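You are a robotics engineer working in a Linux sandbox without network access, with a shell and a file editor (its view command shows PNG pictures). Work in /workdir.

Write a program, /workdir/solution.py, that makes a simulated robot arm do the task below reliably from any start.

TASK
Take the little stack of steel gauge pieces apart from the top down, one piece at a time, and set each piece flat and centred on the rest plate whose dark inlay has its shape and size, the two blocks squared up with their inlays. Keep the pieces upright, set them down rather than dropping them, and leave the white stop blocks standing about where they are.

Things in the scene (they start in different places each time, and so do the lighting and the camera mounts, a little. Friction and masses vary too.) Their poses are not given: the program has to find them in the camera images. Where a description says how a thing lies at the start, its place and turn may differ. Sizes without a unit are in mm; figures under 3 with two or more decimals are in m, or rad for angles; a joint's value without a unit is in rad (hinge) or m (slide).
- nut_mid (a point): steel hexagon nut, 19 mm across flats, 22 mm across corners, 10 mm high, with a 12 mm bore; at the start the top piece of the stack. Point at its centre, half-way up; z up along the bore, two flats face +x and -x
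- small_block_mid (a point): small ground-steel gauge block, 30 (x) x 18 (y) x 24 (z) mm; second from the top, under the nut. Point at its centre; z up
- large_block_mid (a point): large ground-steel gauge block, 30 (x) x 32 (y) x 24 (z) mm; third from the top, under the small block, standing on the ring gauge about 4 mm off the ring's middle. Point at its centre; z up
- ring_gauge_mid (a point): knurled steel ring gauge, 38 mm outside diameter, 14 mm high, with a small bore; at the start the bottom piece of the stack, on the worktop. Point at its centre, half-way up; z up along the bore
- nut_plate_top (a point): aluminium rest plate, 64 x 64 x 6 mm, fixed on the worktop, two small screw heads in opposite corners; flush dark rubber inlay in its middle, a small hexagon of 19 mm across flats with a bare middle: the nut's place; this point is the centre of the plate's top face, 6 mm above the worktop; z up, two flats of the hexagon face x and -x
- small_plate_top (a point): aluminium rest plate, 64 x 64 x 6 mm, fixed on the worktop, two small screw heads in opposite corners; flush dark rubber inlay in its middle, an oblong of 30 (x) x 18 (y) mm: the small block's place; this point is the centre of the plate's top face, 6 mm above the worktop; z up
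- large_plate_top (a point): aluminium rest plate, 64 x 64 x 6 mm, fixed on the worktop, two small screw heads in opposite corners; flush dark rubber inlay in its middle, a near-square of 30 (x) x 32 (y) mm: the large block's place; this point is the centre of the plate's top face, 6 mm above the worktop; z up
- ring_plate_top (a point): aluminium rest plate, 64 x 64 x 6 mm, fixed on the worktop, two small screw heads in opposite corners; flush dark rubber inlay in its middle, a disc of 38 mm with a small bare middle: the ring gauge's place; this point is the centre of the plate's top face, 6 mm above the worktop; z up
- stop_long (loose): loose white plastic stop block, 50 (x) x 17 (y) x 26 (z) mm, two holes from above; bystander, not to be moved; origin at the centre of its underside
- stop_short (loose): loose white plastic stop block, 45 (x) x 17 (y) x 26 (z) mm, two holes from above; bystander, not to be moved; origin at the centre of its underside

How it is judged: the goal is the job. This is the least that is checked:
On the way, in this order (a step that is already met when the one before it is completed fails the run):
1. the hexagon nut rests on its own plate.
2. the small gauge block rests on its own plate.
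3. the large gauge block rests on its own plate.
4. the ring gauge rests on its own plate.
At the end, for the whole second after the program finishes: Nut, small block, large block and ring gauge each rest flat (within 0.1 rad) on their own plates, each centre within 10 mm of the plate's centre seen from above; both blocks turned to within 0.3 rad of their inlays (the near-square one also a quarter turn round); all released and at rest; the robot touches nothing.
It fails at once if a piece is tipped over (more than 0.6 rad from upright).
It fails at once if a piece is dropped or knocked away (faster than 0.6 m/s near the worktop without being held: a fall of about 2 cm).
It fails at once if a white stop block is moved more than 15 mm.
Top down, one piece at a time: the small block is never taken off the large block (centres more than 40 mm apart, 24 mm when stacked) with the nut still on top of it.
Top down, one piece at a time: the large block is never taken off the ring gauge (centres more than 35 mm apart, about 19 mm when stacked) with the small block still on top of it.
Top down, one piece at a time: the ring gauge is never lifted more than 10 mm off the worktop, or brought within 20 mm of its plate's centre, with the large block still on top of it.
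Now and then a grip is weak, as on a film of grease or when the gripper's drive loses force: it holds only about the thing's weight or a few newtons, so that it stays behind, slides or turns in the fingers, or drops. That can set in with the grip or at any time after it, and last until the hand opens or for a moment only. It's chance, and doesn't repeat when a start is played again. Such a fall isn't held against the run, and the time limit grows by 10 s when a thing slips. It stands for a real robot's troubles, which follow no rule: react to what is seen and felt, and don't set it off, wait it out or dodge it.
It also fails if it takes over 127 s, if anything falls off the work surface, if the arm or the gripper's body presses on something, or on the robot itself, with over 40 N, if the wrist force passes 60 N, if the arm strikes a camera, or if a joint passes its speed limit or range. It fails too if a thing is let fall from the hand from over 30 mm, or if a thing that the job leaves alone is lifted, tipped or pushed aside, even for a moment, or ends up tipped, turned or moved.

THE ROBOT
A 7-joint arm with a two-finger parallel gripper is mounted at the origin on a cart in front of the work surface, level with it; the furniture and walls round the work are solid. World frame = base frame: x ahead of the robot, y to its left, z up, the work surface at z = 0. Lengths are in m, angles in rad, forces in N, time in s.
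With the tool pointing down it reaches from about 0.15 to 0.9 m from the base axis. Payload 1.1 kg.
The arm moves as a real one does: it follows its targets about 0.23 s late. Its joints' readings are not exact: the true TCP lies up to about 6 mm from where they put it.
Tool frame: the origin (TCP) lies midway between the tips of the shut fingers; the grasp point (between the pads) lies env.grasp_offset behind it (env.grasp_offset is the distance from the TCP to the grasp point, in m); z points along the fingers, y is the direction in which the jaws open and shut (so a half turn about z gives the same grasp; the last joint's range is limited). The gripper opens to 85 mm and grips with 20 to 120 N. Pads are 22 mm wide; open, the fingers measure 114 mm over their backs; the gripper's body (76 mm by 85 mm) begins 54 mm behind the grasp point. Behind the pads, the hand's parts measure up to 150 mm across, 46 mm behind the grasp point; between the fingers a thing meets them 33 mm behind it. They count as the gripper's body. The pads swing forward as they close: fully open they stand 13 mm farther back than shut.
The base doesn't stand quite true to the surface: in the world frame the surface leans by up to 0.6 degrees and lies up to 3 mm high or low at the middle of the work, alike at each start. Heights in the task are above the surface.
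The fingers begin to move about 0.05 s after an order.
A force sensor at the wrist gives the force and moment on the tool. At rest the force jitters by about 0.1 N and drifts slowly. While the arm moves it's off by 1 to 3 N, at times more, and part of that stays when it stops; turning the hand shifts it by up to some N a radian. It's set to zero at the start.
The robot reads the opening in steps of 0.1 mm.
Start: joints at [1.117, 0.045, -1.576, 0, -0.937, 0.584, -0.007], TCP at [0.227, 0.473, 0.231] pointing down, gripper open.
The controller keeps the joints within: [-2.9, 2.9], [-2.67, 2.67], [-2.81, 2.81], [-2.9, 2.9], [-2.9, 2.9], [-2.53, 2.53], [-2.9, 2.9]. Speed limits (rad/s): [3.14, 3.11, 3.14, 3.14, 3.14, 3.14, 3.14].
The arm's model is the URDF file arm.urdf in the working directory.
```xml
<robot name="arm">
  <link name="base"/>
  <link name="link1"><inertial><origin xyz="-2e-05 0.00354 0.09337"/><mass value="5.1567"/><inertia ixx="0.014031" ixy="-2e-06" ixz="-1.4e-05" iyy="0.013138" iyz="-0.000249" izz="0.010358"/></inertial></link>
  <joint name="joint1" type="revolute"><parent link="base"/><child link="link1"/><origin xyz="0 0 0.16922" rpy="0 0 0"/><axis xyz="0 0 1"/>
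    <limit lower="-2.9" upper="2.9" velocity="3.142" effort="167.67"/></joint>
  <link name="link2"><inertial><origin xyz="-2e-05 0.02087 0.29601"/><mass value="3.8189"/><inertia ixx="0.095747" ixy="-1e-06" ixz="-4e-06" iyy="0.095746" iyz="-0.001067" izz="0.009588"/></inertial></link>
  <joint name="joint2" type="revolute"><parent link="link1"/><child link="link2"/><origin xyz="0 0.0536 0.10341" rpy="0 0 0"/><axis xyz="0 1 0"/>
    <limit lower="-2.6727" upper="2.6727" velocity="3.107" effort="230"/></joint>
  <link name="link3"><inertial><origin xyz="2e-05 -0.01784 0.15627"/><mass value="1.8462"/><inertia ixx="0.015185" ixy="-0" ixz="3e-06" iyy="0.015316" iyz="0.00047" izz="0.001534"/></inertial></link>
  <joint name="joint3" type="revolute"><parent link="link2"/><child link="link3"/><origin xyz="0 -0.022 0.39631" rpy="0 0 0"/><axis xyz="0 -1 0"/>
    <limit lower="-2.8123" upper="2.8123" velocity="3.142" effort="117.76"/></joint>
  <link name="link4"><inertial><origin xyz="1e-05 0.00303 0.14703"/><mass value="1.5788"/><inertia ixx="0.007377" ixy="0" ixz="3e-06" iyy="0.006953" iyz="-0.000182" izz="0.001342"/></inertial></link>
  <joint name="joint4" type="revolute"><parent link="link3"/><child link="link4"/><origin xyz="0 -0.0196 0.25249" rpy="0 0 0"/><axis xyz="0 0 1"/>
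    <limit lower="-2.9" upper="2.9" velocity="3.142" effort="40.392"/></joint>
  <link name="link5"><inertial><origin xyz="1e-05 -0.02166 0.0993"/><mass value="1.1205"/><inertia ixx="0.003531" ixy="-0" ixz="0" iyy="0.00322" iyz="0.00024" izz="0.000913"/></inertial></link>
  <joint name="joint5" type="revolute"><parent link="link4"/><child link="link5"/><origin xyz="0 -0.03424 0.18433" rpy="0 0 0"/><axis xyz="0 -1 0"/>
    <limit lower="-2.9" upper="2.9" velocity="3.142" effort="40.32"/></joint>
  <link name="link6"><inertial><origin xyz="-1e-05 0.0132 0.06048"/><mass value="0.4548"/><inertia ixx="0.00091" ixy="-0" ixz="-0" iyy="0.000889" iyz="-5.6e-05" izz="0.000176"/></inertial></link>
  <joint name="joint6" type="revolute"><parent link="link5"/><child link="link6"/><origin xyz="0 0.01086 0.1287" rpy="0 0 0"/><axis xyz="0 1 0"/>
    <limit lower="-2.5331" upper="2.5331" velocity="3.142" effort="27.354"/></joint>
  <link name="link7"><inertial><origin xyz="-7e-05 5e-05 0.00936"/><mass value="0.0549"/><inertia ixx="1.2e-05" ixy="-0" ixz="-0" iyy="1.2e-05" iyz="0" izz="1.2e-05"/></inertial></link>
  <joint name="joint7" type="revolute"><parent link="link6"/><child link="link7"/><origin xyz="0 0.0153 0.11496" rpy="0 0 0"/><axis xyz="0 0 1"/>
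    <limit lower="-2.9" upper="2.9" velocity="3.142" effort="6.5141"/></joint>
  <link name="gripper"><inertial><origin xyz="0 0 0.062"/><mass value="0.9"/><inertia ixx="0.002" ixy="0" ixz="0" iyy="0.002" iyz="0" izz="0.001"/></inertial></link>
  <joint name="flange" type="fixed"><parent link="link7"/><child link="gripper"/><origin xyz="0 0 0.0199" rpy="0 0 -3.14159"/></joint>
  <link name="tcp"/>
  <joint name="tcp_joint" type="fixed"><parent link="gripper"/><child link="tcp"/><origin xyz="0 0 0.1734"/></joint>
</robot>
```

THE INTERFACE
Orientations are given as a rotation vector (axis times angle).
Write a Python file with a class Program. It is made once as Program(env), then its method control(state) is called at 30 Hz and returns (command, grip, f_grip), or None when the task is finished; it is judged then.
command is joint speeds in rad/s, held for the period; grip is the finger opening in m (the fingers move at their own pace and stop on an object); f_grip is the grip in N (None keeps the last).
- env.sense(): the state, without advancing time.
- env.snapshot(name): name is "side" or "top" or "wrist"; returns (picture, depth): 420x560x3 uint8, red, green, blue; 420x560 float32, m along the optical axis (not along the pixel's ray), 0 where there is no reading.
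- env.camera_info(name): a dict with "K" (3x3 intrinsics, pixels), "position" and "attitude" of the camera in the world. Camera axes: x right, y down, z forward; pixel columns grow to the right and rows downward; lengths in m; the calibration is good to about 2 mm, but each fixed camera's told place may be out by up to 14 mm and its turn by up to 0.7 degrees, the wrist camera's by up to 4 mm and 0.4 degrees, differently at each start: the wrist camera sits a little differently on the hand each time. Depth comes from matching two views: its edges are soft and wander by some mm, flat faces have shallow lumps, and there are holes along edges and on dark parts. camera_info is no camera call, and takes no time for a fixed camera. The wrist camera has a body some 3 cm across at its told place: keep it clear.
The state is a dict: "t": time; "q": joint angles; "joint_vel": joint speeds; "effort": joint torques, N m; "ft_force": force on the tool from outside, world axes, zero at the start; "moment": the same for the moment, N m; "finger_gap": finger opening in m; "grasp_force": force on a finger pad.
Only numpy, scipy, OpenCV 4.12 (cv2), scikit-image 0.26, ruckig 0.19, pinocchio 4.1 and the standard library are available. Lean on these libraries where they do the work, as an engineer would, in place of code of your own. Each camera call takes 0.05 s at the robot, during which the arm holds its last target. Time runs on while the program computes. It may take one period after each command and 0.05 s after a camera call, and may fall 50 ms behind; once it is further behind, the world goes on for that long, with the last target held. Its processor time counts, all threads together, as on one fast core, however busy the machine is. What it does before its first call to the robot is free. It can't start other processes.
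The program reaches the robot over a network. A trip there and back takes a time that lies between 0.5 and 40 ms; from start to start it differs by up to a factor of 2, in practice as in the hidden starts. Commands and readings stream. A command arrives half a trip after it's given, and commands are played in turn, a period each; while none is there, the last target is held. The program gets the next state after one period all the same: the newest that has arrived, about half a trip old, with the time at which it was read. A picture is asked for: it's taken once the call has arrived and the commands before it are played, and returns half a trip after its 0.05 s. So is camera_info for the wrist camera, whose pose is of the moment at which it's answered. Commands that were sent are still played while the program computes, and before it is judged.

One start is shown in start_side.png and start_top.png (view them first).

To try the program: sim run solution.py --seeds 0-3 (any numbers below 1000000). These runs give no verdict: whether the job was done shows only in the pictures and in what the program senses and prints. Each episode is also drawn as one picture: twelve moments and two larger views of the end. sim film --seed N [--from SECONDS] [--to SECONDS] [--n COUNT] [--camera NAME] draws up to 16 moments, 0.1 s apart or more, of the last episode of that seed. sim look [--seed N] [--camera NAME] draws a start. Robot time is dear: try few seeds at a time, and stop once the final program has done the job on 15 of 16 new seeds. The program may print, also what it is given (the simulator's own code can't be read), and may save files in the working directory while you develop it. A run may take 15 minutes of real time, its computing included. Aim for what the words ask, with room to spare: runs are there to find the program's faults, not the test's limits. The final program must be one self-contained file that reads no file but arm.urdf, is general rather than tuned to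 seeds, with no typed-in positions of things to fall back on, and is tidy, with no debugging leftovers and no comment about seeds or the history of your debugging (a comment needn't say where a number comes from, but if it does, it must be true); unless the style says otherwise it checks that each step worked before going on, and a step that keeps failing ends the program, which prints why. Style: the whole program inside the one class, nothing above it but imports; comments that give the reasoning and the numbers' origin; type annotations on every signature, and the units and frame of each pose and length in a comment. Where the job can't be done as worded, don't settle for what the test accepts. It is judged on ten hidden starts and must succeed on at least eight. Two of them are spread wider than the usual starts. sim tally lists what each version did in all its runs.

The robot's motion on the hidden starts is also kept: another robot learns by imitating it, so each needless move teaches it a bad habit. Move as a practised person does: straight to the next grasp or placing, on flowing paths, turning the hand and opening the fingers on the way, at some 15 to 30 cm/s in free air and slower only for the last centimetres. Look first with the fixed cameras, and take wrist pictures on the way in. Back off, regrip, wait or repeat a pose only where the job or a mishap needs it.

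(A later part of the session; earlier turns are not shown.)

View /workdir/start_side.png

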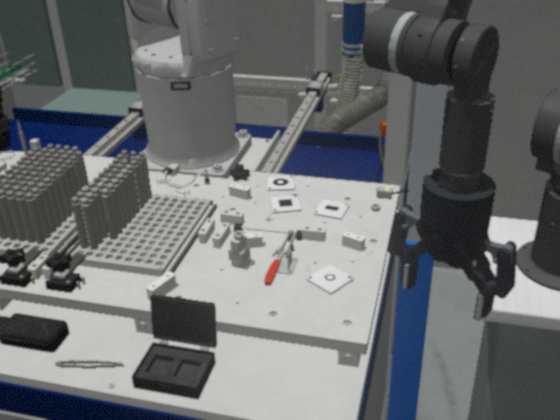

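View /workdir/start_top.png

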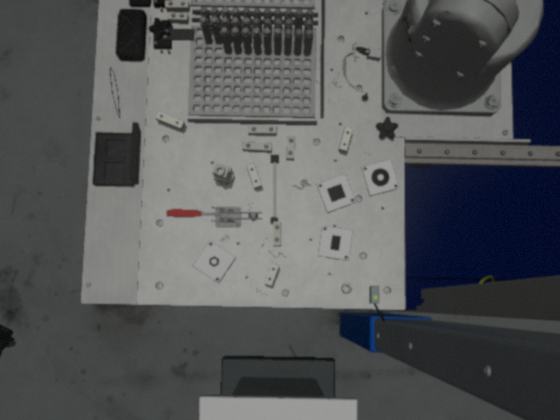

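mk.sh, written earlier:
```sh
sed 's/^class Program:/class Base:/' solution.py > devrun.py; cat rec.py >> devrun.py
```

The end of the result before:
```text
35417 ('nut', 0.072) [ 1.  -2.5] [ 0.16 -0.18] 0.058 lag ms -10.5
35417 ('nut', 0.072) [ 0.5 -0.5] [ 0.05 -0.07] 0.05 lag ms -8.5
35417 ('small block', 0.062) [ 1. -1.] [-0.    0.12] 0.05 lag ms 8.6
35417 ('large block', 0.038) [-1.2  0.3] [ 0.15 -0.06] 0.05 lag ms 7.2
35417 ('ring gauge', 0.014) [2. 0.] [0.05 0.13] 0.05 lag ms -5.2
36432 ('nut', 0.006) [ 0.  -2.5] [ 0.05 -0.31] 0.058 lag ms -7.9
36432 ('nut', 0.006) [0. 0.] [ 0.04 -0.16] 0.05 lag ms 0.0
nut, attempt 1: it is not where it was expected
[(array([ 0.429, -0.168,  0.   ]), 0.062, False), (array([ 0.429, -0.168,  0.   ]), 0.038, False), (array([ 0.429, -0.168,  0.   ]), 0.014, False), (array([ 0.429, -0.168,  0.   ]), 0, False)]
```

```bash
cd /workdir; sh mk.sh; sim run devrun.py --seeds 0,13,4
```

```text
seed 0: ran (55.18 s, 0.36 s of it while the program computed)
  peaks (forces smoothed over 0.04 s; joint_speed as a share of its limit): {'wrist_N': 19.21, 'joint_speed': 0.43}
  printed:
    file 36432
    2.32 piece nut False [ 0.429 -0.168  0.   ] d [0. 0. 0.] [ 0.3 -1. ] lev 0.0
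    2.90 piece nut True [ 0.423  -0.17    0.8901] d [-6.   -2.    0.89] [0.93 0.85] lev -0.0038
    2.99 piece small block True [ 0.4225 -0.169   0.7245] d [-0.5   1.   -0.17] [0.55 0.94] lev -0.0038
    3.26 piece nut True [ 0.422  -0.168   0.8465] d [-1.    2.   -0.04] [0.97 0.8 ] lev -0.0036
    3.34 piece small block True [ 0.4225 -0.167   0.7595] d [0.   2.   0.03] [0.53 0.88] lev -0.0036
    3.34  plate nut True d [3.5 1.  0. ] [0.95 0.85] lev -0.0047
    3.58 piece nut True [ 0.423  -0.168   0.7505] d [ 1.   0.  -0.1] [0.99 0.88] lev -0.0036
    4.86 GRIP nut 0.0178 lean 0.0 yaw 0.2269 off [ 0.9 -0.7  1.5] [-1.3 -0.4  9.6]
    nut, attempt 1: it slipped out of the fingers
    6.42 piece nut True [ 0.374  -0.1342  0.9163] d [-2.    0.    0.92] [1.   0.83] lev -0.0032
    6.42 piece nut True [ 0.4189 -0.1674  0.7418] d [-2.   -1.5   0.74] [0.93 0.83] lev -0.0036
    6.42 piece nut False [ 0.4401 -0.1466  0.    ] d [0. 0. 0.] [ 1. -1.] lev -0.0036 ERR [-145.38   43.35   -0.26]
    6.42 piece nut False [0.4416 0.0041 0.    ] d [0. 0. 0.] [ 1.   -0.73] lev -0.0036
    6.42  plate nut False d [0. 0. 0.] [ 1.   -0.58] lev -0.0047
    7.00 piece nut True [ 0.4179 -0.1674  0.7505] d [-1.    0.    0.01] [0.96 0.81] lev -0.0037
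    7.09 piece small block True [ 0.4225 -0.167   0.7504] d [ 0.    0.   -0.01] [0.64 0.89] lev -0.0037
    7.09  plate nut False d [0. 0. 0.] [ 0.79 -1.  ] lev -0.0047
    7.39 piece nut True [ 0.4189 -0.1679  0.7156] d [ 1.   -0.5  -0.03] [0.92 0.83] lev -0.0035
    8.47 GRIP nut 0.0178 lean 0.0 yaw 0.192 off [ 0.9 -0.4  1.3] [-0.9  0.4  8.5]
    9.78 hold (0.0, array([0.9, 0.2]), 162)
    9.86  plate nut True d [0.  1.5 0. ] [0.98 0.86] lev -0.0049
    11.36 DOWN [ 1.  -0.4 -0.5] yaw 0.192 cost 0.02 0.0 0.0
    11.93 piece nut True [ 0.587  -0.189   0.7505] d [ 1.5  -0.5   3.18] [1.   0.87] lev -0.0048 ERR [ 1.5  -0.5   0.49]
    13.07 piece small block True [ 0.4215 -0.167   0.7245] d [-1.    0.   -0.03] [0.73 0.95] lev -0.0035
    13.16 piece large block True [ 0.4225 -0.1655  0.6895] d [ 0.    1.5  -0.06] [0.37 0.81] lev -0.0035
    13.46 piece small block True [ 0.4235 -0.168   0.7504] d [ 2.   -1.    0.03] [0.99 0.87] lev -0.0034
    14.64 GRIP small block 0.0174 lean 0.0 yaw 0.7504 off [ 0.8 -0.4  1.4] [-1.2 -0.2  9.2]
    17.01 hold (0.0, array([0.8, 0.3]), 801)
    17.09  plate small block True d [-3.    3.    0.07] [0.93 0.92] lev -0.0033
    18.56 DOWN [ 0.8  0.2 -0.3] yaw -0.5845 cost 0.1 0.0 0.0
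    19.16 piece small block True [0.6202 0.2228 2.548 ] d [1.   0.5  6.27] [1.   0.94] lev -0.0034 ERR [ 1.    0.5  -0.01]
    21.18 piece large block True [ 0.423  -0.166   0.6895] d [ 0.5 -0.5  0. ] [1.   0.95] lev -0.0035
    21.27 piece ring gauge True [ 0.4285 -0.1635  0.1309] d [ 6.    2.   -0.56] [0.26 0.83] lev -0.0035
    21.27  plate large block True d [ 1. -1.  0.] [0.87 0.97] lev -0.0026
    21.47 piece large block True [ 0.424  -0.165   0.6895] d [1. 1. 0.] [0.99 0.92] lev -0.0034
    22.68 GRIP large block 0.0293 lean 0.0 yaw -0.8813 off [ 0.8 -1.1  1.5] [-1.4 -1.8 12.7]
    24.08 hold (0.0, array([0.3, 0.3]), 1579)
    24.17  plate large block True d [0.  2.5 0. ] [0.96 0.66] lev -0.004
    25.63 DOWN [ 0.9 -0.2 -0.3] yaw -0.3927 cost 0.9 0.0 0.0
    26.20 piece large block True [ 0.579  -0.0788  1.1781] d [1.   0.   3.14] [1.   0.95] lev -0.0041 ERR [ 1.    0.   -1.57]
    27.28 piece ring gauge True [ 0.425  -0.1615  0.1309] d [-3.5  2.   0. ] [1.   0.87] lev -0.0036
    27.81 piece ring gauge True [ 0.4265 -0.1615  0.1309] d [1.5 0.  0. ] [1.   0.88] lev -0.0032
    28.89 GRIP ring gauge 0.0361 lean 0.0 yaw -0.3927 off [ 0.9 -0.9  1.3] [-1.   1.2 17.6]
    ring gauge, attempt 1: the hand bumped into something
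    31.49 DOWN [ 0.8 -0.4  1.7] yaw -0.3927 cost 0.0 0.0 0.0
    32.76 piece ring gauge True [ 0.4252 -0.161   0.1309] d [-2.   -2.    0.13] [1.   0.84] lev -0.0035
    32.76 piece ring gauge True [ 0.4257 -0.161   0.1309] d [0.5 0.  0. ] [1.   0.84] lev -0.0035
    32.96 piece ring gauge True [ 0.4257 -0.161   0.1309] d [0. 0. 0.] [1.   0.83] lev -0.0034
    34.35 GRIP ring gauge 0.0361 lean 0.0 yaw -0.3927 off [ 1.2 -0.7  1.5] [-1.4 -0.6 18.3]
    ring gauge, attempt 2: the hand bumped into something
    36.95 DOWN [ 0.8 -0.3  1.6] yaw -0.3927 cost 0.0 0.0 0.0
    38.22 piece ring gauge True [ 0.4253 -0.1602  0.1309] d [-1.5  -2.5   0.13] [1.   0.82] lev -0.0035
    38.22 piece ring gauge True [ 0.4253 -0.1602  0.1309] d [0. 0. 0.] [1.   0.77] lev -0.0035
    38.42 piece ring gauge True [ 0.4253 -0.1597  0.1309] d [0.  0.5 0. ] [1.   0.79] lev -0.0035
    39.80 GRIP ring gauge 0.0361 lean 0.0 yaw -0.3927 off [ 1.3 -0.5  1.5] [-1.6 -0.1 18.7]
    ring gauge, attempt 3: the hand bumped into something
    42.43 DOWN [ 0.7 -0.4  1.5] yaw -0.3927 cost 0.0 0.0 0.0
    43.70 piece ring gauge True [ 0.4252 -0.1592  0.1309] d [-2.   -1.5   0.13] [1.  0.8] lev -0.0033
    43.70 piece ring gauge True [ 0.4252 -0.1597  0.1309] d [ 0.  -0.5  0. ] [1.   0.81] lev -0.0035
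    43.91 piece ring gauge True [ 0.4252 -0.1592  0.1309] d [0.  0.5 0. ] [1.   0.81] lev -0.0035
    45.29 GRIP ring gauge 0.0361 lean 0.0 yaw -0.3927 off [ 1.2 -0.8  1.5] [-2.1 -0.5 18.5]
    ring gauge, attempt 4: the hand bumped into something
    47.89 DOWN [ 0.8 -0.4  1.5] yaw -0.3927 cost 0.0 0.0 0.0
    49.16 piece ring gauge True [ 0.4251 -0.1589  0.1309] d [-2.   -1.5   0.13] [1.   0.82] lev -0.0034
    49.16 piece ring gauge True [ 0.4251 -0.1589  0.1309] d [0. 0. 0.] [1.   0.82] lev -0.0033
    49.37 piece ring gauge True [ 0.4256 -0.1589  0.1309] d [0.5 0.  0. ] [1.   0.81] lev -0.0035
    50.75 GRIP ring gauge 0.0361 lean 0.0 yaw -0.3927 off [ 1.3 -0.6  1.5] [-1.4 -0.5 19.1]
    ring gauge: moved in the fingers by 5 mm and 0.00 rad
    52.88 hold (0.0, array([ 1. , -4.9]), 1286)
    52.97  plate ring gauge False d [0. 0. 0.] [0.43 0.12] lev 0.0
    53.82  plate ring gauge False d [0. 0. 0.] [0.9  0.12] lev 0.0
    Giving up: the wrist camera cannot find the ring gauge's plate
    slow [(0.0, 0.27), (6.4, 0.11), (11.9, 0.08), (32.8, 0.09), (43.7, 0.09)]
seed 13: ran (48.62 s, 0.65 s of it while the program computed)
  peaks (forces smoothed over 0.04 s; joint_speed as a share of its limit): {'wrist_N': 23.6, 'joint_speed': 0.34}
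  printed:
    file 35862
    1.67 piece nut False [0.447 0.123 0.   ] d [0. 0. 0.] [ 0.73 -1.  ] lev 0.0
    2.23 piece nut True [0.4385 0.1135 0.1222] d [-8.5  -9.5   0.12] [0.99 0.76] lev -0.001
    2.31 piece small block True [0.439  0.113  2.1203] d [ 0.5 -0.5  2. ] [0.55 0.91] lev -0.001
    2.31  plate ring gauge True d [-2.  8.  0.] [0.56 0.94] lev -0.0003
    2.61 piece nut True [0.4395 0.113  0.096 ] d [ 1.   -0.5  -0.03] [0.95 0.82] lev -0.0014
    2.69 piece small block True [0.4395 0.112  2.1294] d [ 0.5  -1.    0.01] [0.57 0.87] lev -0.0014
    2.69  plate nut True d [-0.5 -3.5  0. ] [0.96 0.81] lev -0.0018
    3.06 piece nut True [0.4395 0.1125 0.0349] d [ 0.   -0.5  -0.06] [0.97 0.81] lev -0.0018
    4.22 GRIP nut 0.0177 lean 0.0 yaw 0.5585 off [1.1 0.3 1.5] [-0.7 -0.1  9.7]
    5.52 hold (0.0, array([-0.4, -0.3]), 192)
    5.60  plate nut True d [ 0.5 -1.   0. ] [0.98 0.9 ] lev -0.0023
    7.07 DOWN [ 0.9 -0.1 -0.4] yaw 0.5585 cost 0.04 0.0 0.0
    7.63 piece nut True [ 0.4585 -0.0559  0.0349] d [ 0.5  -1.    3.14] [1.   0.93] lev -0.0024 ERR [ 0.5  -1.   -2.45]
    8.68 piece small block True [0.4395 0.1125 2.1294] d [0.  0.5 0. ] [1.   0.92] lev -0.0016
    8.77 piece large block True [0.4405 0.11   2.2253] d [ 1.  -2.   0.1] [0.27 0.92] lev -0.0016
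    9.00 piece small block True [0.4395 0.112  2.1294] d [ 0.  -0.5  0. ] [0.97 0.88] lev -0.0015
    10.19 GRIP small block 0.0293 lean 0.0 yaw 0.5586 off [1.1 0.2 1.5] [-1.1 -0.4 11.6]
    12.19 hold (-0.04, array([ 0.4, -0.3]), 841)
    12.28  plate small block True d [-0.5  -1.   -0.04] [1.   0.98] lev -0.003
    13.74 DOWN [ 0.9 -0.5 -0.1] yaw -1.2131 cost 0.08 0.0 0.0
    14.31 piece small block True [ 0.473  -0.165   0.3577] d [ 0.5  -0.5   3.14] [0.96 0.93] lev -0.0033 ERR [ 0.5 -0.5  0. ]
    15.76 piece large block True [0.4395 0.112  2.2603] d [-1.    2.    0.04] [0.99 0.9 ] lev -0.0016
    15.85 piece ring gauge False [0.4405 0.11   2.2253] d [0. 0. 0.] [0.09 0.11] lev -0.001
    16.15 piece large block True [0.4395 0.1105 2.2253] d [ 0.   -1.5  -0.04] [0.99 0.9 ] lev -0.0015
    17.33 GRIP large block 0.0314 lean 0.0 yaw -0.9163 off [0.9 1.  1.4] [-1.8  2.2 13.3]
    19.27 hold (0.0, array([ 0.4, -0.2]), 1651)
    19.35  plate large block True d [-1. -1.  0.] [1.   0.99] lev -0.0043
    20.82 DOWN [ 0.8 -0.4 -0.2] yaw -0.1309 cost 0.0 0.0 0.0
    21.38 piece large block True [ 0.6102 -0.1597  3.0107] d [0.5  0.   6.28] [1.   0.95] lev -0.0046 ERR [0.5 0.  0. ]
    23.07 piece ring gauge True [0.437  0.115  0.1309] d [-3.5   5.   -2.09] [0.87 0.86] lev -0.0018
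    23.67 piece ring gauge True [0.4365 0.1155 0.1309] d [-0.5  0.5  0. ] [1.   0.88] lev -0.0015
    24.75 GRIP ring gauge 0.0358 lean 0.0 yaw 0.1309 off [1.1 0.2 1.3] [-2.6 -1.6 22.5]
    ring gauge, attempt 1: the hand bumped into something
    27.35 DOWN [0.9 0.3 1.6] yaw 0.1309 cost 0.0 0.0 0.0
    28.62 piece ring gauge True [0.4371 0.1152 0.1309] d [-2.   -1.5   0.13] [1.  0.8] lev -0.0015 ERR [ -85.37 -119.31    0.13]
    28.62 piece ring gauge True [0.4396 0.1157 0.1309] d [2.5 0.5 0. ] [1.   0.81] lev -0.0015 ERR [ -82.87 -118.81    0.13]
    28.88 piece ring gauge True [0.4396 0.1157 0.1309] d [0. 0. 0.] [1.   0.73] lev -0.0015 ERR [ -82.87 -118.81    0.13]
    30.26 GRIP ring gauge 0.0358 lean 0.0 yaw 0.1309 off [1.3 0.3 1.4] [-3.2 -0.5 21.7]
    ring gauge, attempt 2: the hand bumped into something
    32.86 DOWN [0.8 0.2 1.5] yaw 0.1309 cost 0.0 0.0 0.0
    34.12 piece ring gauge True [0.4367 0.1151 0.1309] d [-2.5  -1.5   0.13] [1.   0.78] lev -0.0015 ERR [ -85.76 -119.36    0.13]
    34.12 piece ring gauge True [0.4372 0.1151 0.1309] d [0.5 0.  0. ] [1.   0.81] lev -0.0014 ERR [ -85.26 -119.36    0.13]
    34.39 piece ring gauge True [0.4367 0.1151 0.1309] d [-0.5  0.   0. ] [1.   0.77] lev -0.0015 ERR [ -85.76 -119.36    0.13]
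    35.77 GRIP ring gauge 0.0358 lean 0.0 yaw 0.1309 off [1.3 0.1 1.4] [-2.7 -1.3 22.3]
    ring gauge, attempt 3: the hand bumped into something
    38.41 DOWN [0.9 0.2 1.5] yaw 0.1309 cost 0.0 0.0 0.0
    39.67 piece ring gauge True [0.4373 0.115  0.1309] d [-2.   -1.5   0.13] [1.   0.79] lev -0.0015
    39.67 piece ring gauge True [0.4368 0.115  0.1309] d [-0.5  0.   0. ] [1.  0.8] lev -0.0015
    39.88 piece ring gauge True [0.4368 0.115  0.1309] d [0. 0. 0.] [1.  0.8] lev -0.0015
    41.27 GRIP ring gauge 0.0358 lean 0.0 yaw 0.1309 off [1.3 0.3 1.5] [-3.6 -1.  23.5]
    ring gauge, attempt 4: the hand bumped into something
    43.87 DOWN [0.9 0.1 1.6] yaw 0.1309 cost 0.0 0.0 0.0
    45.13 piece ring gauge True [0.437  0.1148 0.1309] d [-1.5  -1.5   0.13] [1.   0.73] lev -0.0015 ERR [ -85.47 -119.73    0.13]
    45.13 piece ring gauge True [0.439  0.1153 0.1309] d [2.  0.5 0. ] [1.  0.8] lev -0.0015 ERR [ -83.47 -119.23    0.13]
    45.39 piece ring gauge True [0.439  0.1153 0.1309] d [0. 0. 0.] [1.   0.76] lev -0.0014 ERR [ -83.47 -119.23    0.13]
    46.78 GRIP ring gauge 0.0358 lean 0.0 yaw 0.1309 off [1.2 0.6 1.4] [-3.  -1.4 22.3]
    ring gauge, attempt 5: the hand bumped into something
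    Giving up: the ring gauge went wrong 5 times
    slow [(0.0, 0.53), (21.4, 0.1), (28.6, 0.11), (34.1, 0.12), (34.4, 0.1), (39.7, 0.11), (45.1, 0.13)]
seed 4: ran (49.73 s, 0.55 s of it while the program computed)
  peaks (forces smoothed over 0.04 s; joint_speed as a share of its limit): {'wrist_N': 16.54, 'joint_speed': 0.39}
  printed:
    file 35797
    2.46 piece nut False [ 0.555 -0.045  0.   ] d [0. 0. 0.] [0. 0.] lev 0.0
    2.54  plate ring gauge True d [11.5 -4.   0. ] [0.98 0.9 ] lev -0.0011
    3.01 piece nut True [ 0.5635 -0.049   0.3927] d [ 8.5  -4.    0.39] [0.96 0.7 ] lev -0.0031
    3.09 piece small block True [ 0.5645 -0.05    1.5617] d [ 1.   -1.    1.17] [0.52 0.85] lev -0.0031
    3.42 piece nut True [ 0.5645 -0.05    0.3665] d [ 1.   -1.   -0.03] [0.96 0.75] lev -0.0035
    3.51 piece small block True [ 0.5675 -0.05    1.5449] d [ 3.    0.   -0.02] [0.53 0.89] lev -0.0036
    3.51  plate small block True d [ 4.    1.   -0.03] [0.99 0.92] lev -0.0041
    4.04 piece nut True [ 0.565  -0.05    0.3665] d [0.5 0.  0. ] [1.   0.75] lev -0.0044
    5.13 GRIP nut 0.0177 lean 0.0 yaw -0.1571 off [ 0.9 -0.   1.5] [-1.2  0.6  7.9]
    6.37 hold (0.0, array([ 0.1, -0.7]), 190)
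    6.45  plate nut True d [ 1. -1.  0.] [0.98 0.95] lev -0.0042
    7.92 DOWN [ 0.8 -0.3 -0.4] yaw -0.1571 cost 0.0 0.0 0.0
    8.48 piece nut True [ 0.5001 -0.1842  0.4014] d [0.   0.   3.18] [1.   0.91] lev -0.0045 ERR [ 0.    0.   -2.35]
    9.47 piece small block True [ 0.5655 -0.049   1.5799] d [-2.    1.    0.03] [0.98 0.82] lev -0.0038
    9.55 piece large block True [ 0.564  -0.0525  1.5799] d [-3.5  -2.5   0.03] [0.26 0.82] lev -0.0038
    9.55  plate small block True d [0.5 0.  0. ] [0.98 0.93] lev -0.0045
    9.82 piece small block True [ 0.5655 -0.0495  1.5799] d [ 0.  -0.5  0. ] [0.96 0.85] lev -0.0039
    11.00 GRIP small block 0.0293 lean 0.0 yaw 0.0091 off [ 1.2 -0.2  1.7] [-0.7  1.1 10.9]
    12.73 hold (-0.04, array([ 0.7, -0.8]), 824)
    12.82  plate small block True d [0. 0. 0.] [0.99 0.92] lev -0.005
    14.25 DOWN [ 0.9 -0.4  0.1] yaw -1.5967 cost 0.15 0.0 0.0
    14.82 piece small block True [ 0.6237 -0.1385 -0.035 ] d [ 1.5  -0.5   3.13] [0.92 0.95] lev -0.0043 ERR [ 1.5  -0.5  -0.01]
    15.72 piece large block True [ 0.565  -0.052   4.6865] d [1.   0.5  3.11] [0.99 0.9 ] lev -0.0041
    15.81 piece ring gauge True [ 0.566  -0.0575  0.1309] d [ 2.   -5.   -1.45] [0.25 0.76] lev -0.0042
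    16.01 piece large block True [ 0.565  -0.052   1.5449] d [ 0.    0.   -3.14] [0.99 0.88] lev -0.004
    17.23 GRIP large block 0.0314 lean 0.0 yaw -1.5967 off [ 1.  -0.1  1.6] [-1.2 -0.2 11.2]
    19.02 hold (0.0, array([ 0.3, -0.7]), 1582)
    19.96  plate large block True d [ 0.    2.5  -0.04] [0.99 0.96] lev -0.0026
    22.36 DOWN [ 1.6  0.6 -0.1] yaw -0.1659 cost 9.86 0.03 0.0
    22.93 piece large block True [0.5429 0.2216 2.9757] d [2.   1.   6.28] [1.   0.95] lev -0.0031 ERR [2. 1. 0.]
    24.41 piece ring gauge True [ 0.5645 -0.054   0.1309] d [-1.5  3.5  0. ] [1.   0.81] lev -0.0041
    25.07 piece ring gauge True [ 0.5645 -0.0545  0.1309] d [ 0.  -0.5  0. ] [1.   0.86] lev -0.0042
    26.15 GRIP ring gauge 0.0361 lean 0.0 yaw 0.1309 off [ 1.  -0.1  1.4] [-0.7  0.8 14.3]
    ring gauge, attempt 1: the hand bumped into something
    28.78 DOWN [ 0.8 -0.3  1.4] yaw 0.1309 cost 0.0 0.0 0.0
    30.02 piece ring gauge True [ 0.5665 -0.0539  0.1309] d [-2.   -3.    0.13] [1.   0.79] lev -0.0039
    30.02 piece ring gauge True [ 0.567  -0.0539  0.1309] d [0.5 0.  0. ] [1.   0.79] lev -0.0039
    30.38 piece ring gauge True [ 0.567  -0.0539  0.1309] d [0. 0. 0.] [1.   0.78] lev -0.0039
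    31.63 GRIP ring gauge 0.0361 lean 0.0 yaw 0.3927 off [ 1.2 -0.9  1.6] [-1.7  0.2 16.5]
    ring gauge, attempt 2: the hand bumped into something
    34.23 DOWN [ 0.7 -0.5  1.7] yaw 0.3927 cost 0.0 0.0 0.0
    35.47 piece ring gauge True [ 0.5669 -0.0551  0.1309] d [-1.5  -2.    0.13] [1.   0.79] lev -0.0039 ERR [ 149.39 -243.12    0.  ]
    35.47 piece ring gauge True [ 0.5669 -0.0551  0.1309] d [0. 0. 0.] [1.   0.81] lev -0.0039 ERR [ 149.39 -243.12    0.  ]
    35.67 piece ring gauge True [ 0.5669 -0.0551  0.1309] d [0. 0. 0.] [1.   0.83] lev -0.0039 ERR [ 149.39 -243.12    0.  ]
    37.06 GRIP ring gauge 0.0361 lean 0.0 yaw 0.3927 off [ 1.3 -0.1  1.6] [-1.7  0.1 16.3]
    ring gauge, attempt 3: the hand bumped into something
    39.66 DOWN [ 0.8 -0.1  1.7] yaw 0.3927 cost 0.0 0.0 0.0
    40.89 piece ring gauge True [ 0.5666 -0.0557  0.1309] d [-2.5  -2.    0.13] [1.   0.82] lev -0.0039 ERR [ 149.07 -243.75    0.  ]
    40.89 piece ring gauge True [ 0.5671 -0.0557  0.1309] d [0.5 0.  0. ] [1.   0.71] lev -0.0039 ERR [ 149.57 -243.75    0.  ]
    41.09 piece ring gauge True [ 0.5671 -0.0557  0.1309] d [0. 0. 0.] [1.  0.8] lev -0.0039 ERR [ 149.57 -243.75    0.  ]
    42.48 GRIP ring gauge 0.0361 lean 0.0 yaw 0.3927 off [ 1.3 -0.1  1.6] [-1.7  0.4 16.4]
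    ring gauge, attempt 4: the hand bumped into something
    45.08 DOWN [ 0.8 -0.1  1.7] yaw 0.3927 cost 0.0 0.0 0.0
    46.31 piece ring gauge True [ 0.5669 -0.0561  0.1309] d [-2.   -2.    0.13] [1.  0.8] lev -0.0039
    46.31 piece ring gauge True [ 0.5669 -0.0561  0.1309] d [0. 0. 0.] [1.   0.78] lev -0.004
    46.52 piece ring gauge True [ 0.5669 -0.0561  0.1309] d [0. 0. 0.] [1.  0.8] lev -0.0039
    47.90 GRIP ring gauge 0.0361 lean 0.0 yaw 0.3927 off [ 1.3 -0.1  1.6] [-1.3  1.1 16.5]
    ring gauge, attempt 5: the hand bumped into something
    Giving up: the ring gauge went wrong 5 times
    slow [(0.0, 0.64)]
seed 0 drawn, picture: /workdir/pics/film_28_0.png
seed 4 drawn, picture: /workdir/pics/film_28_4.png
seed 13 drawn, picture: /workdir/pics/film_28_13.png
3 run
```

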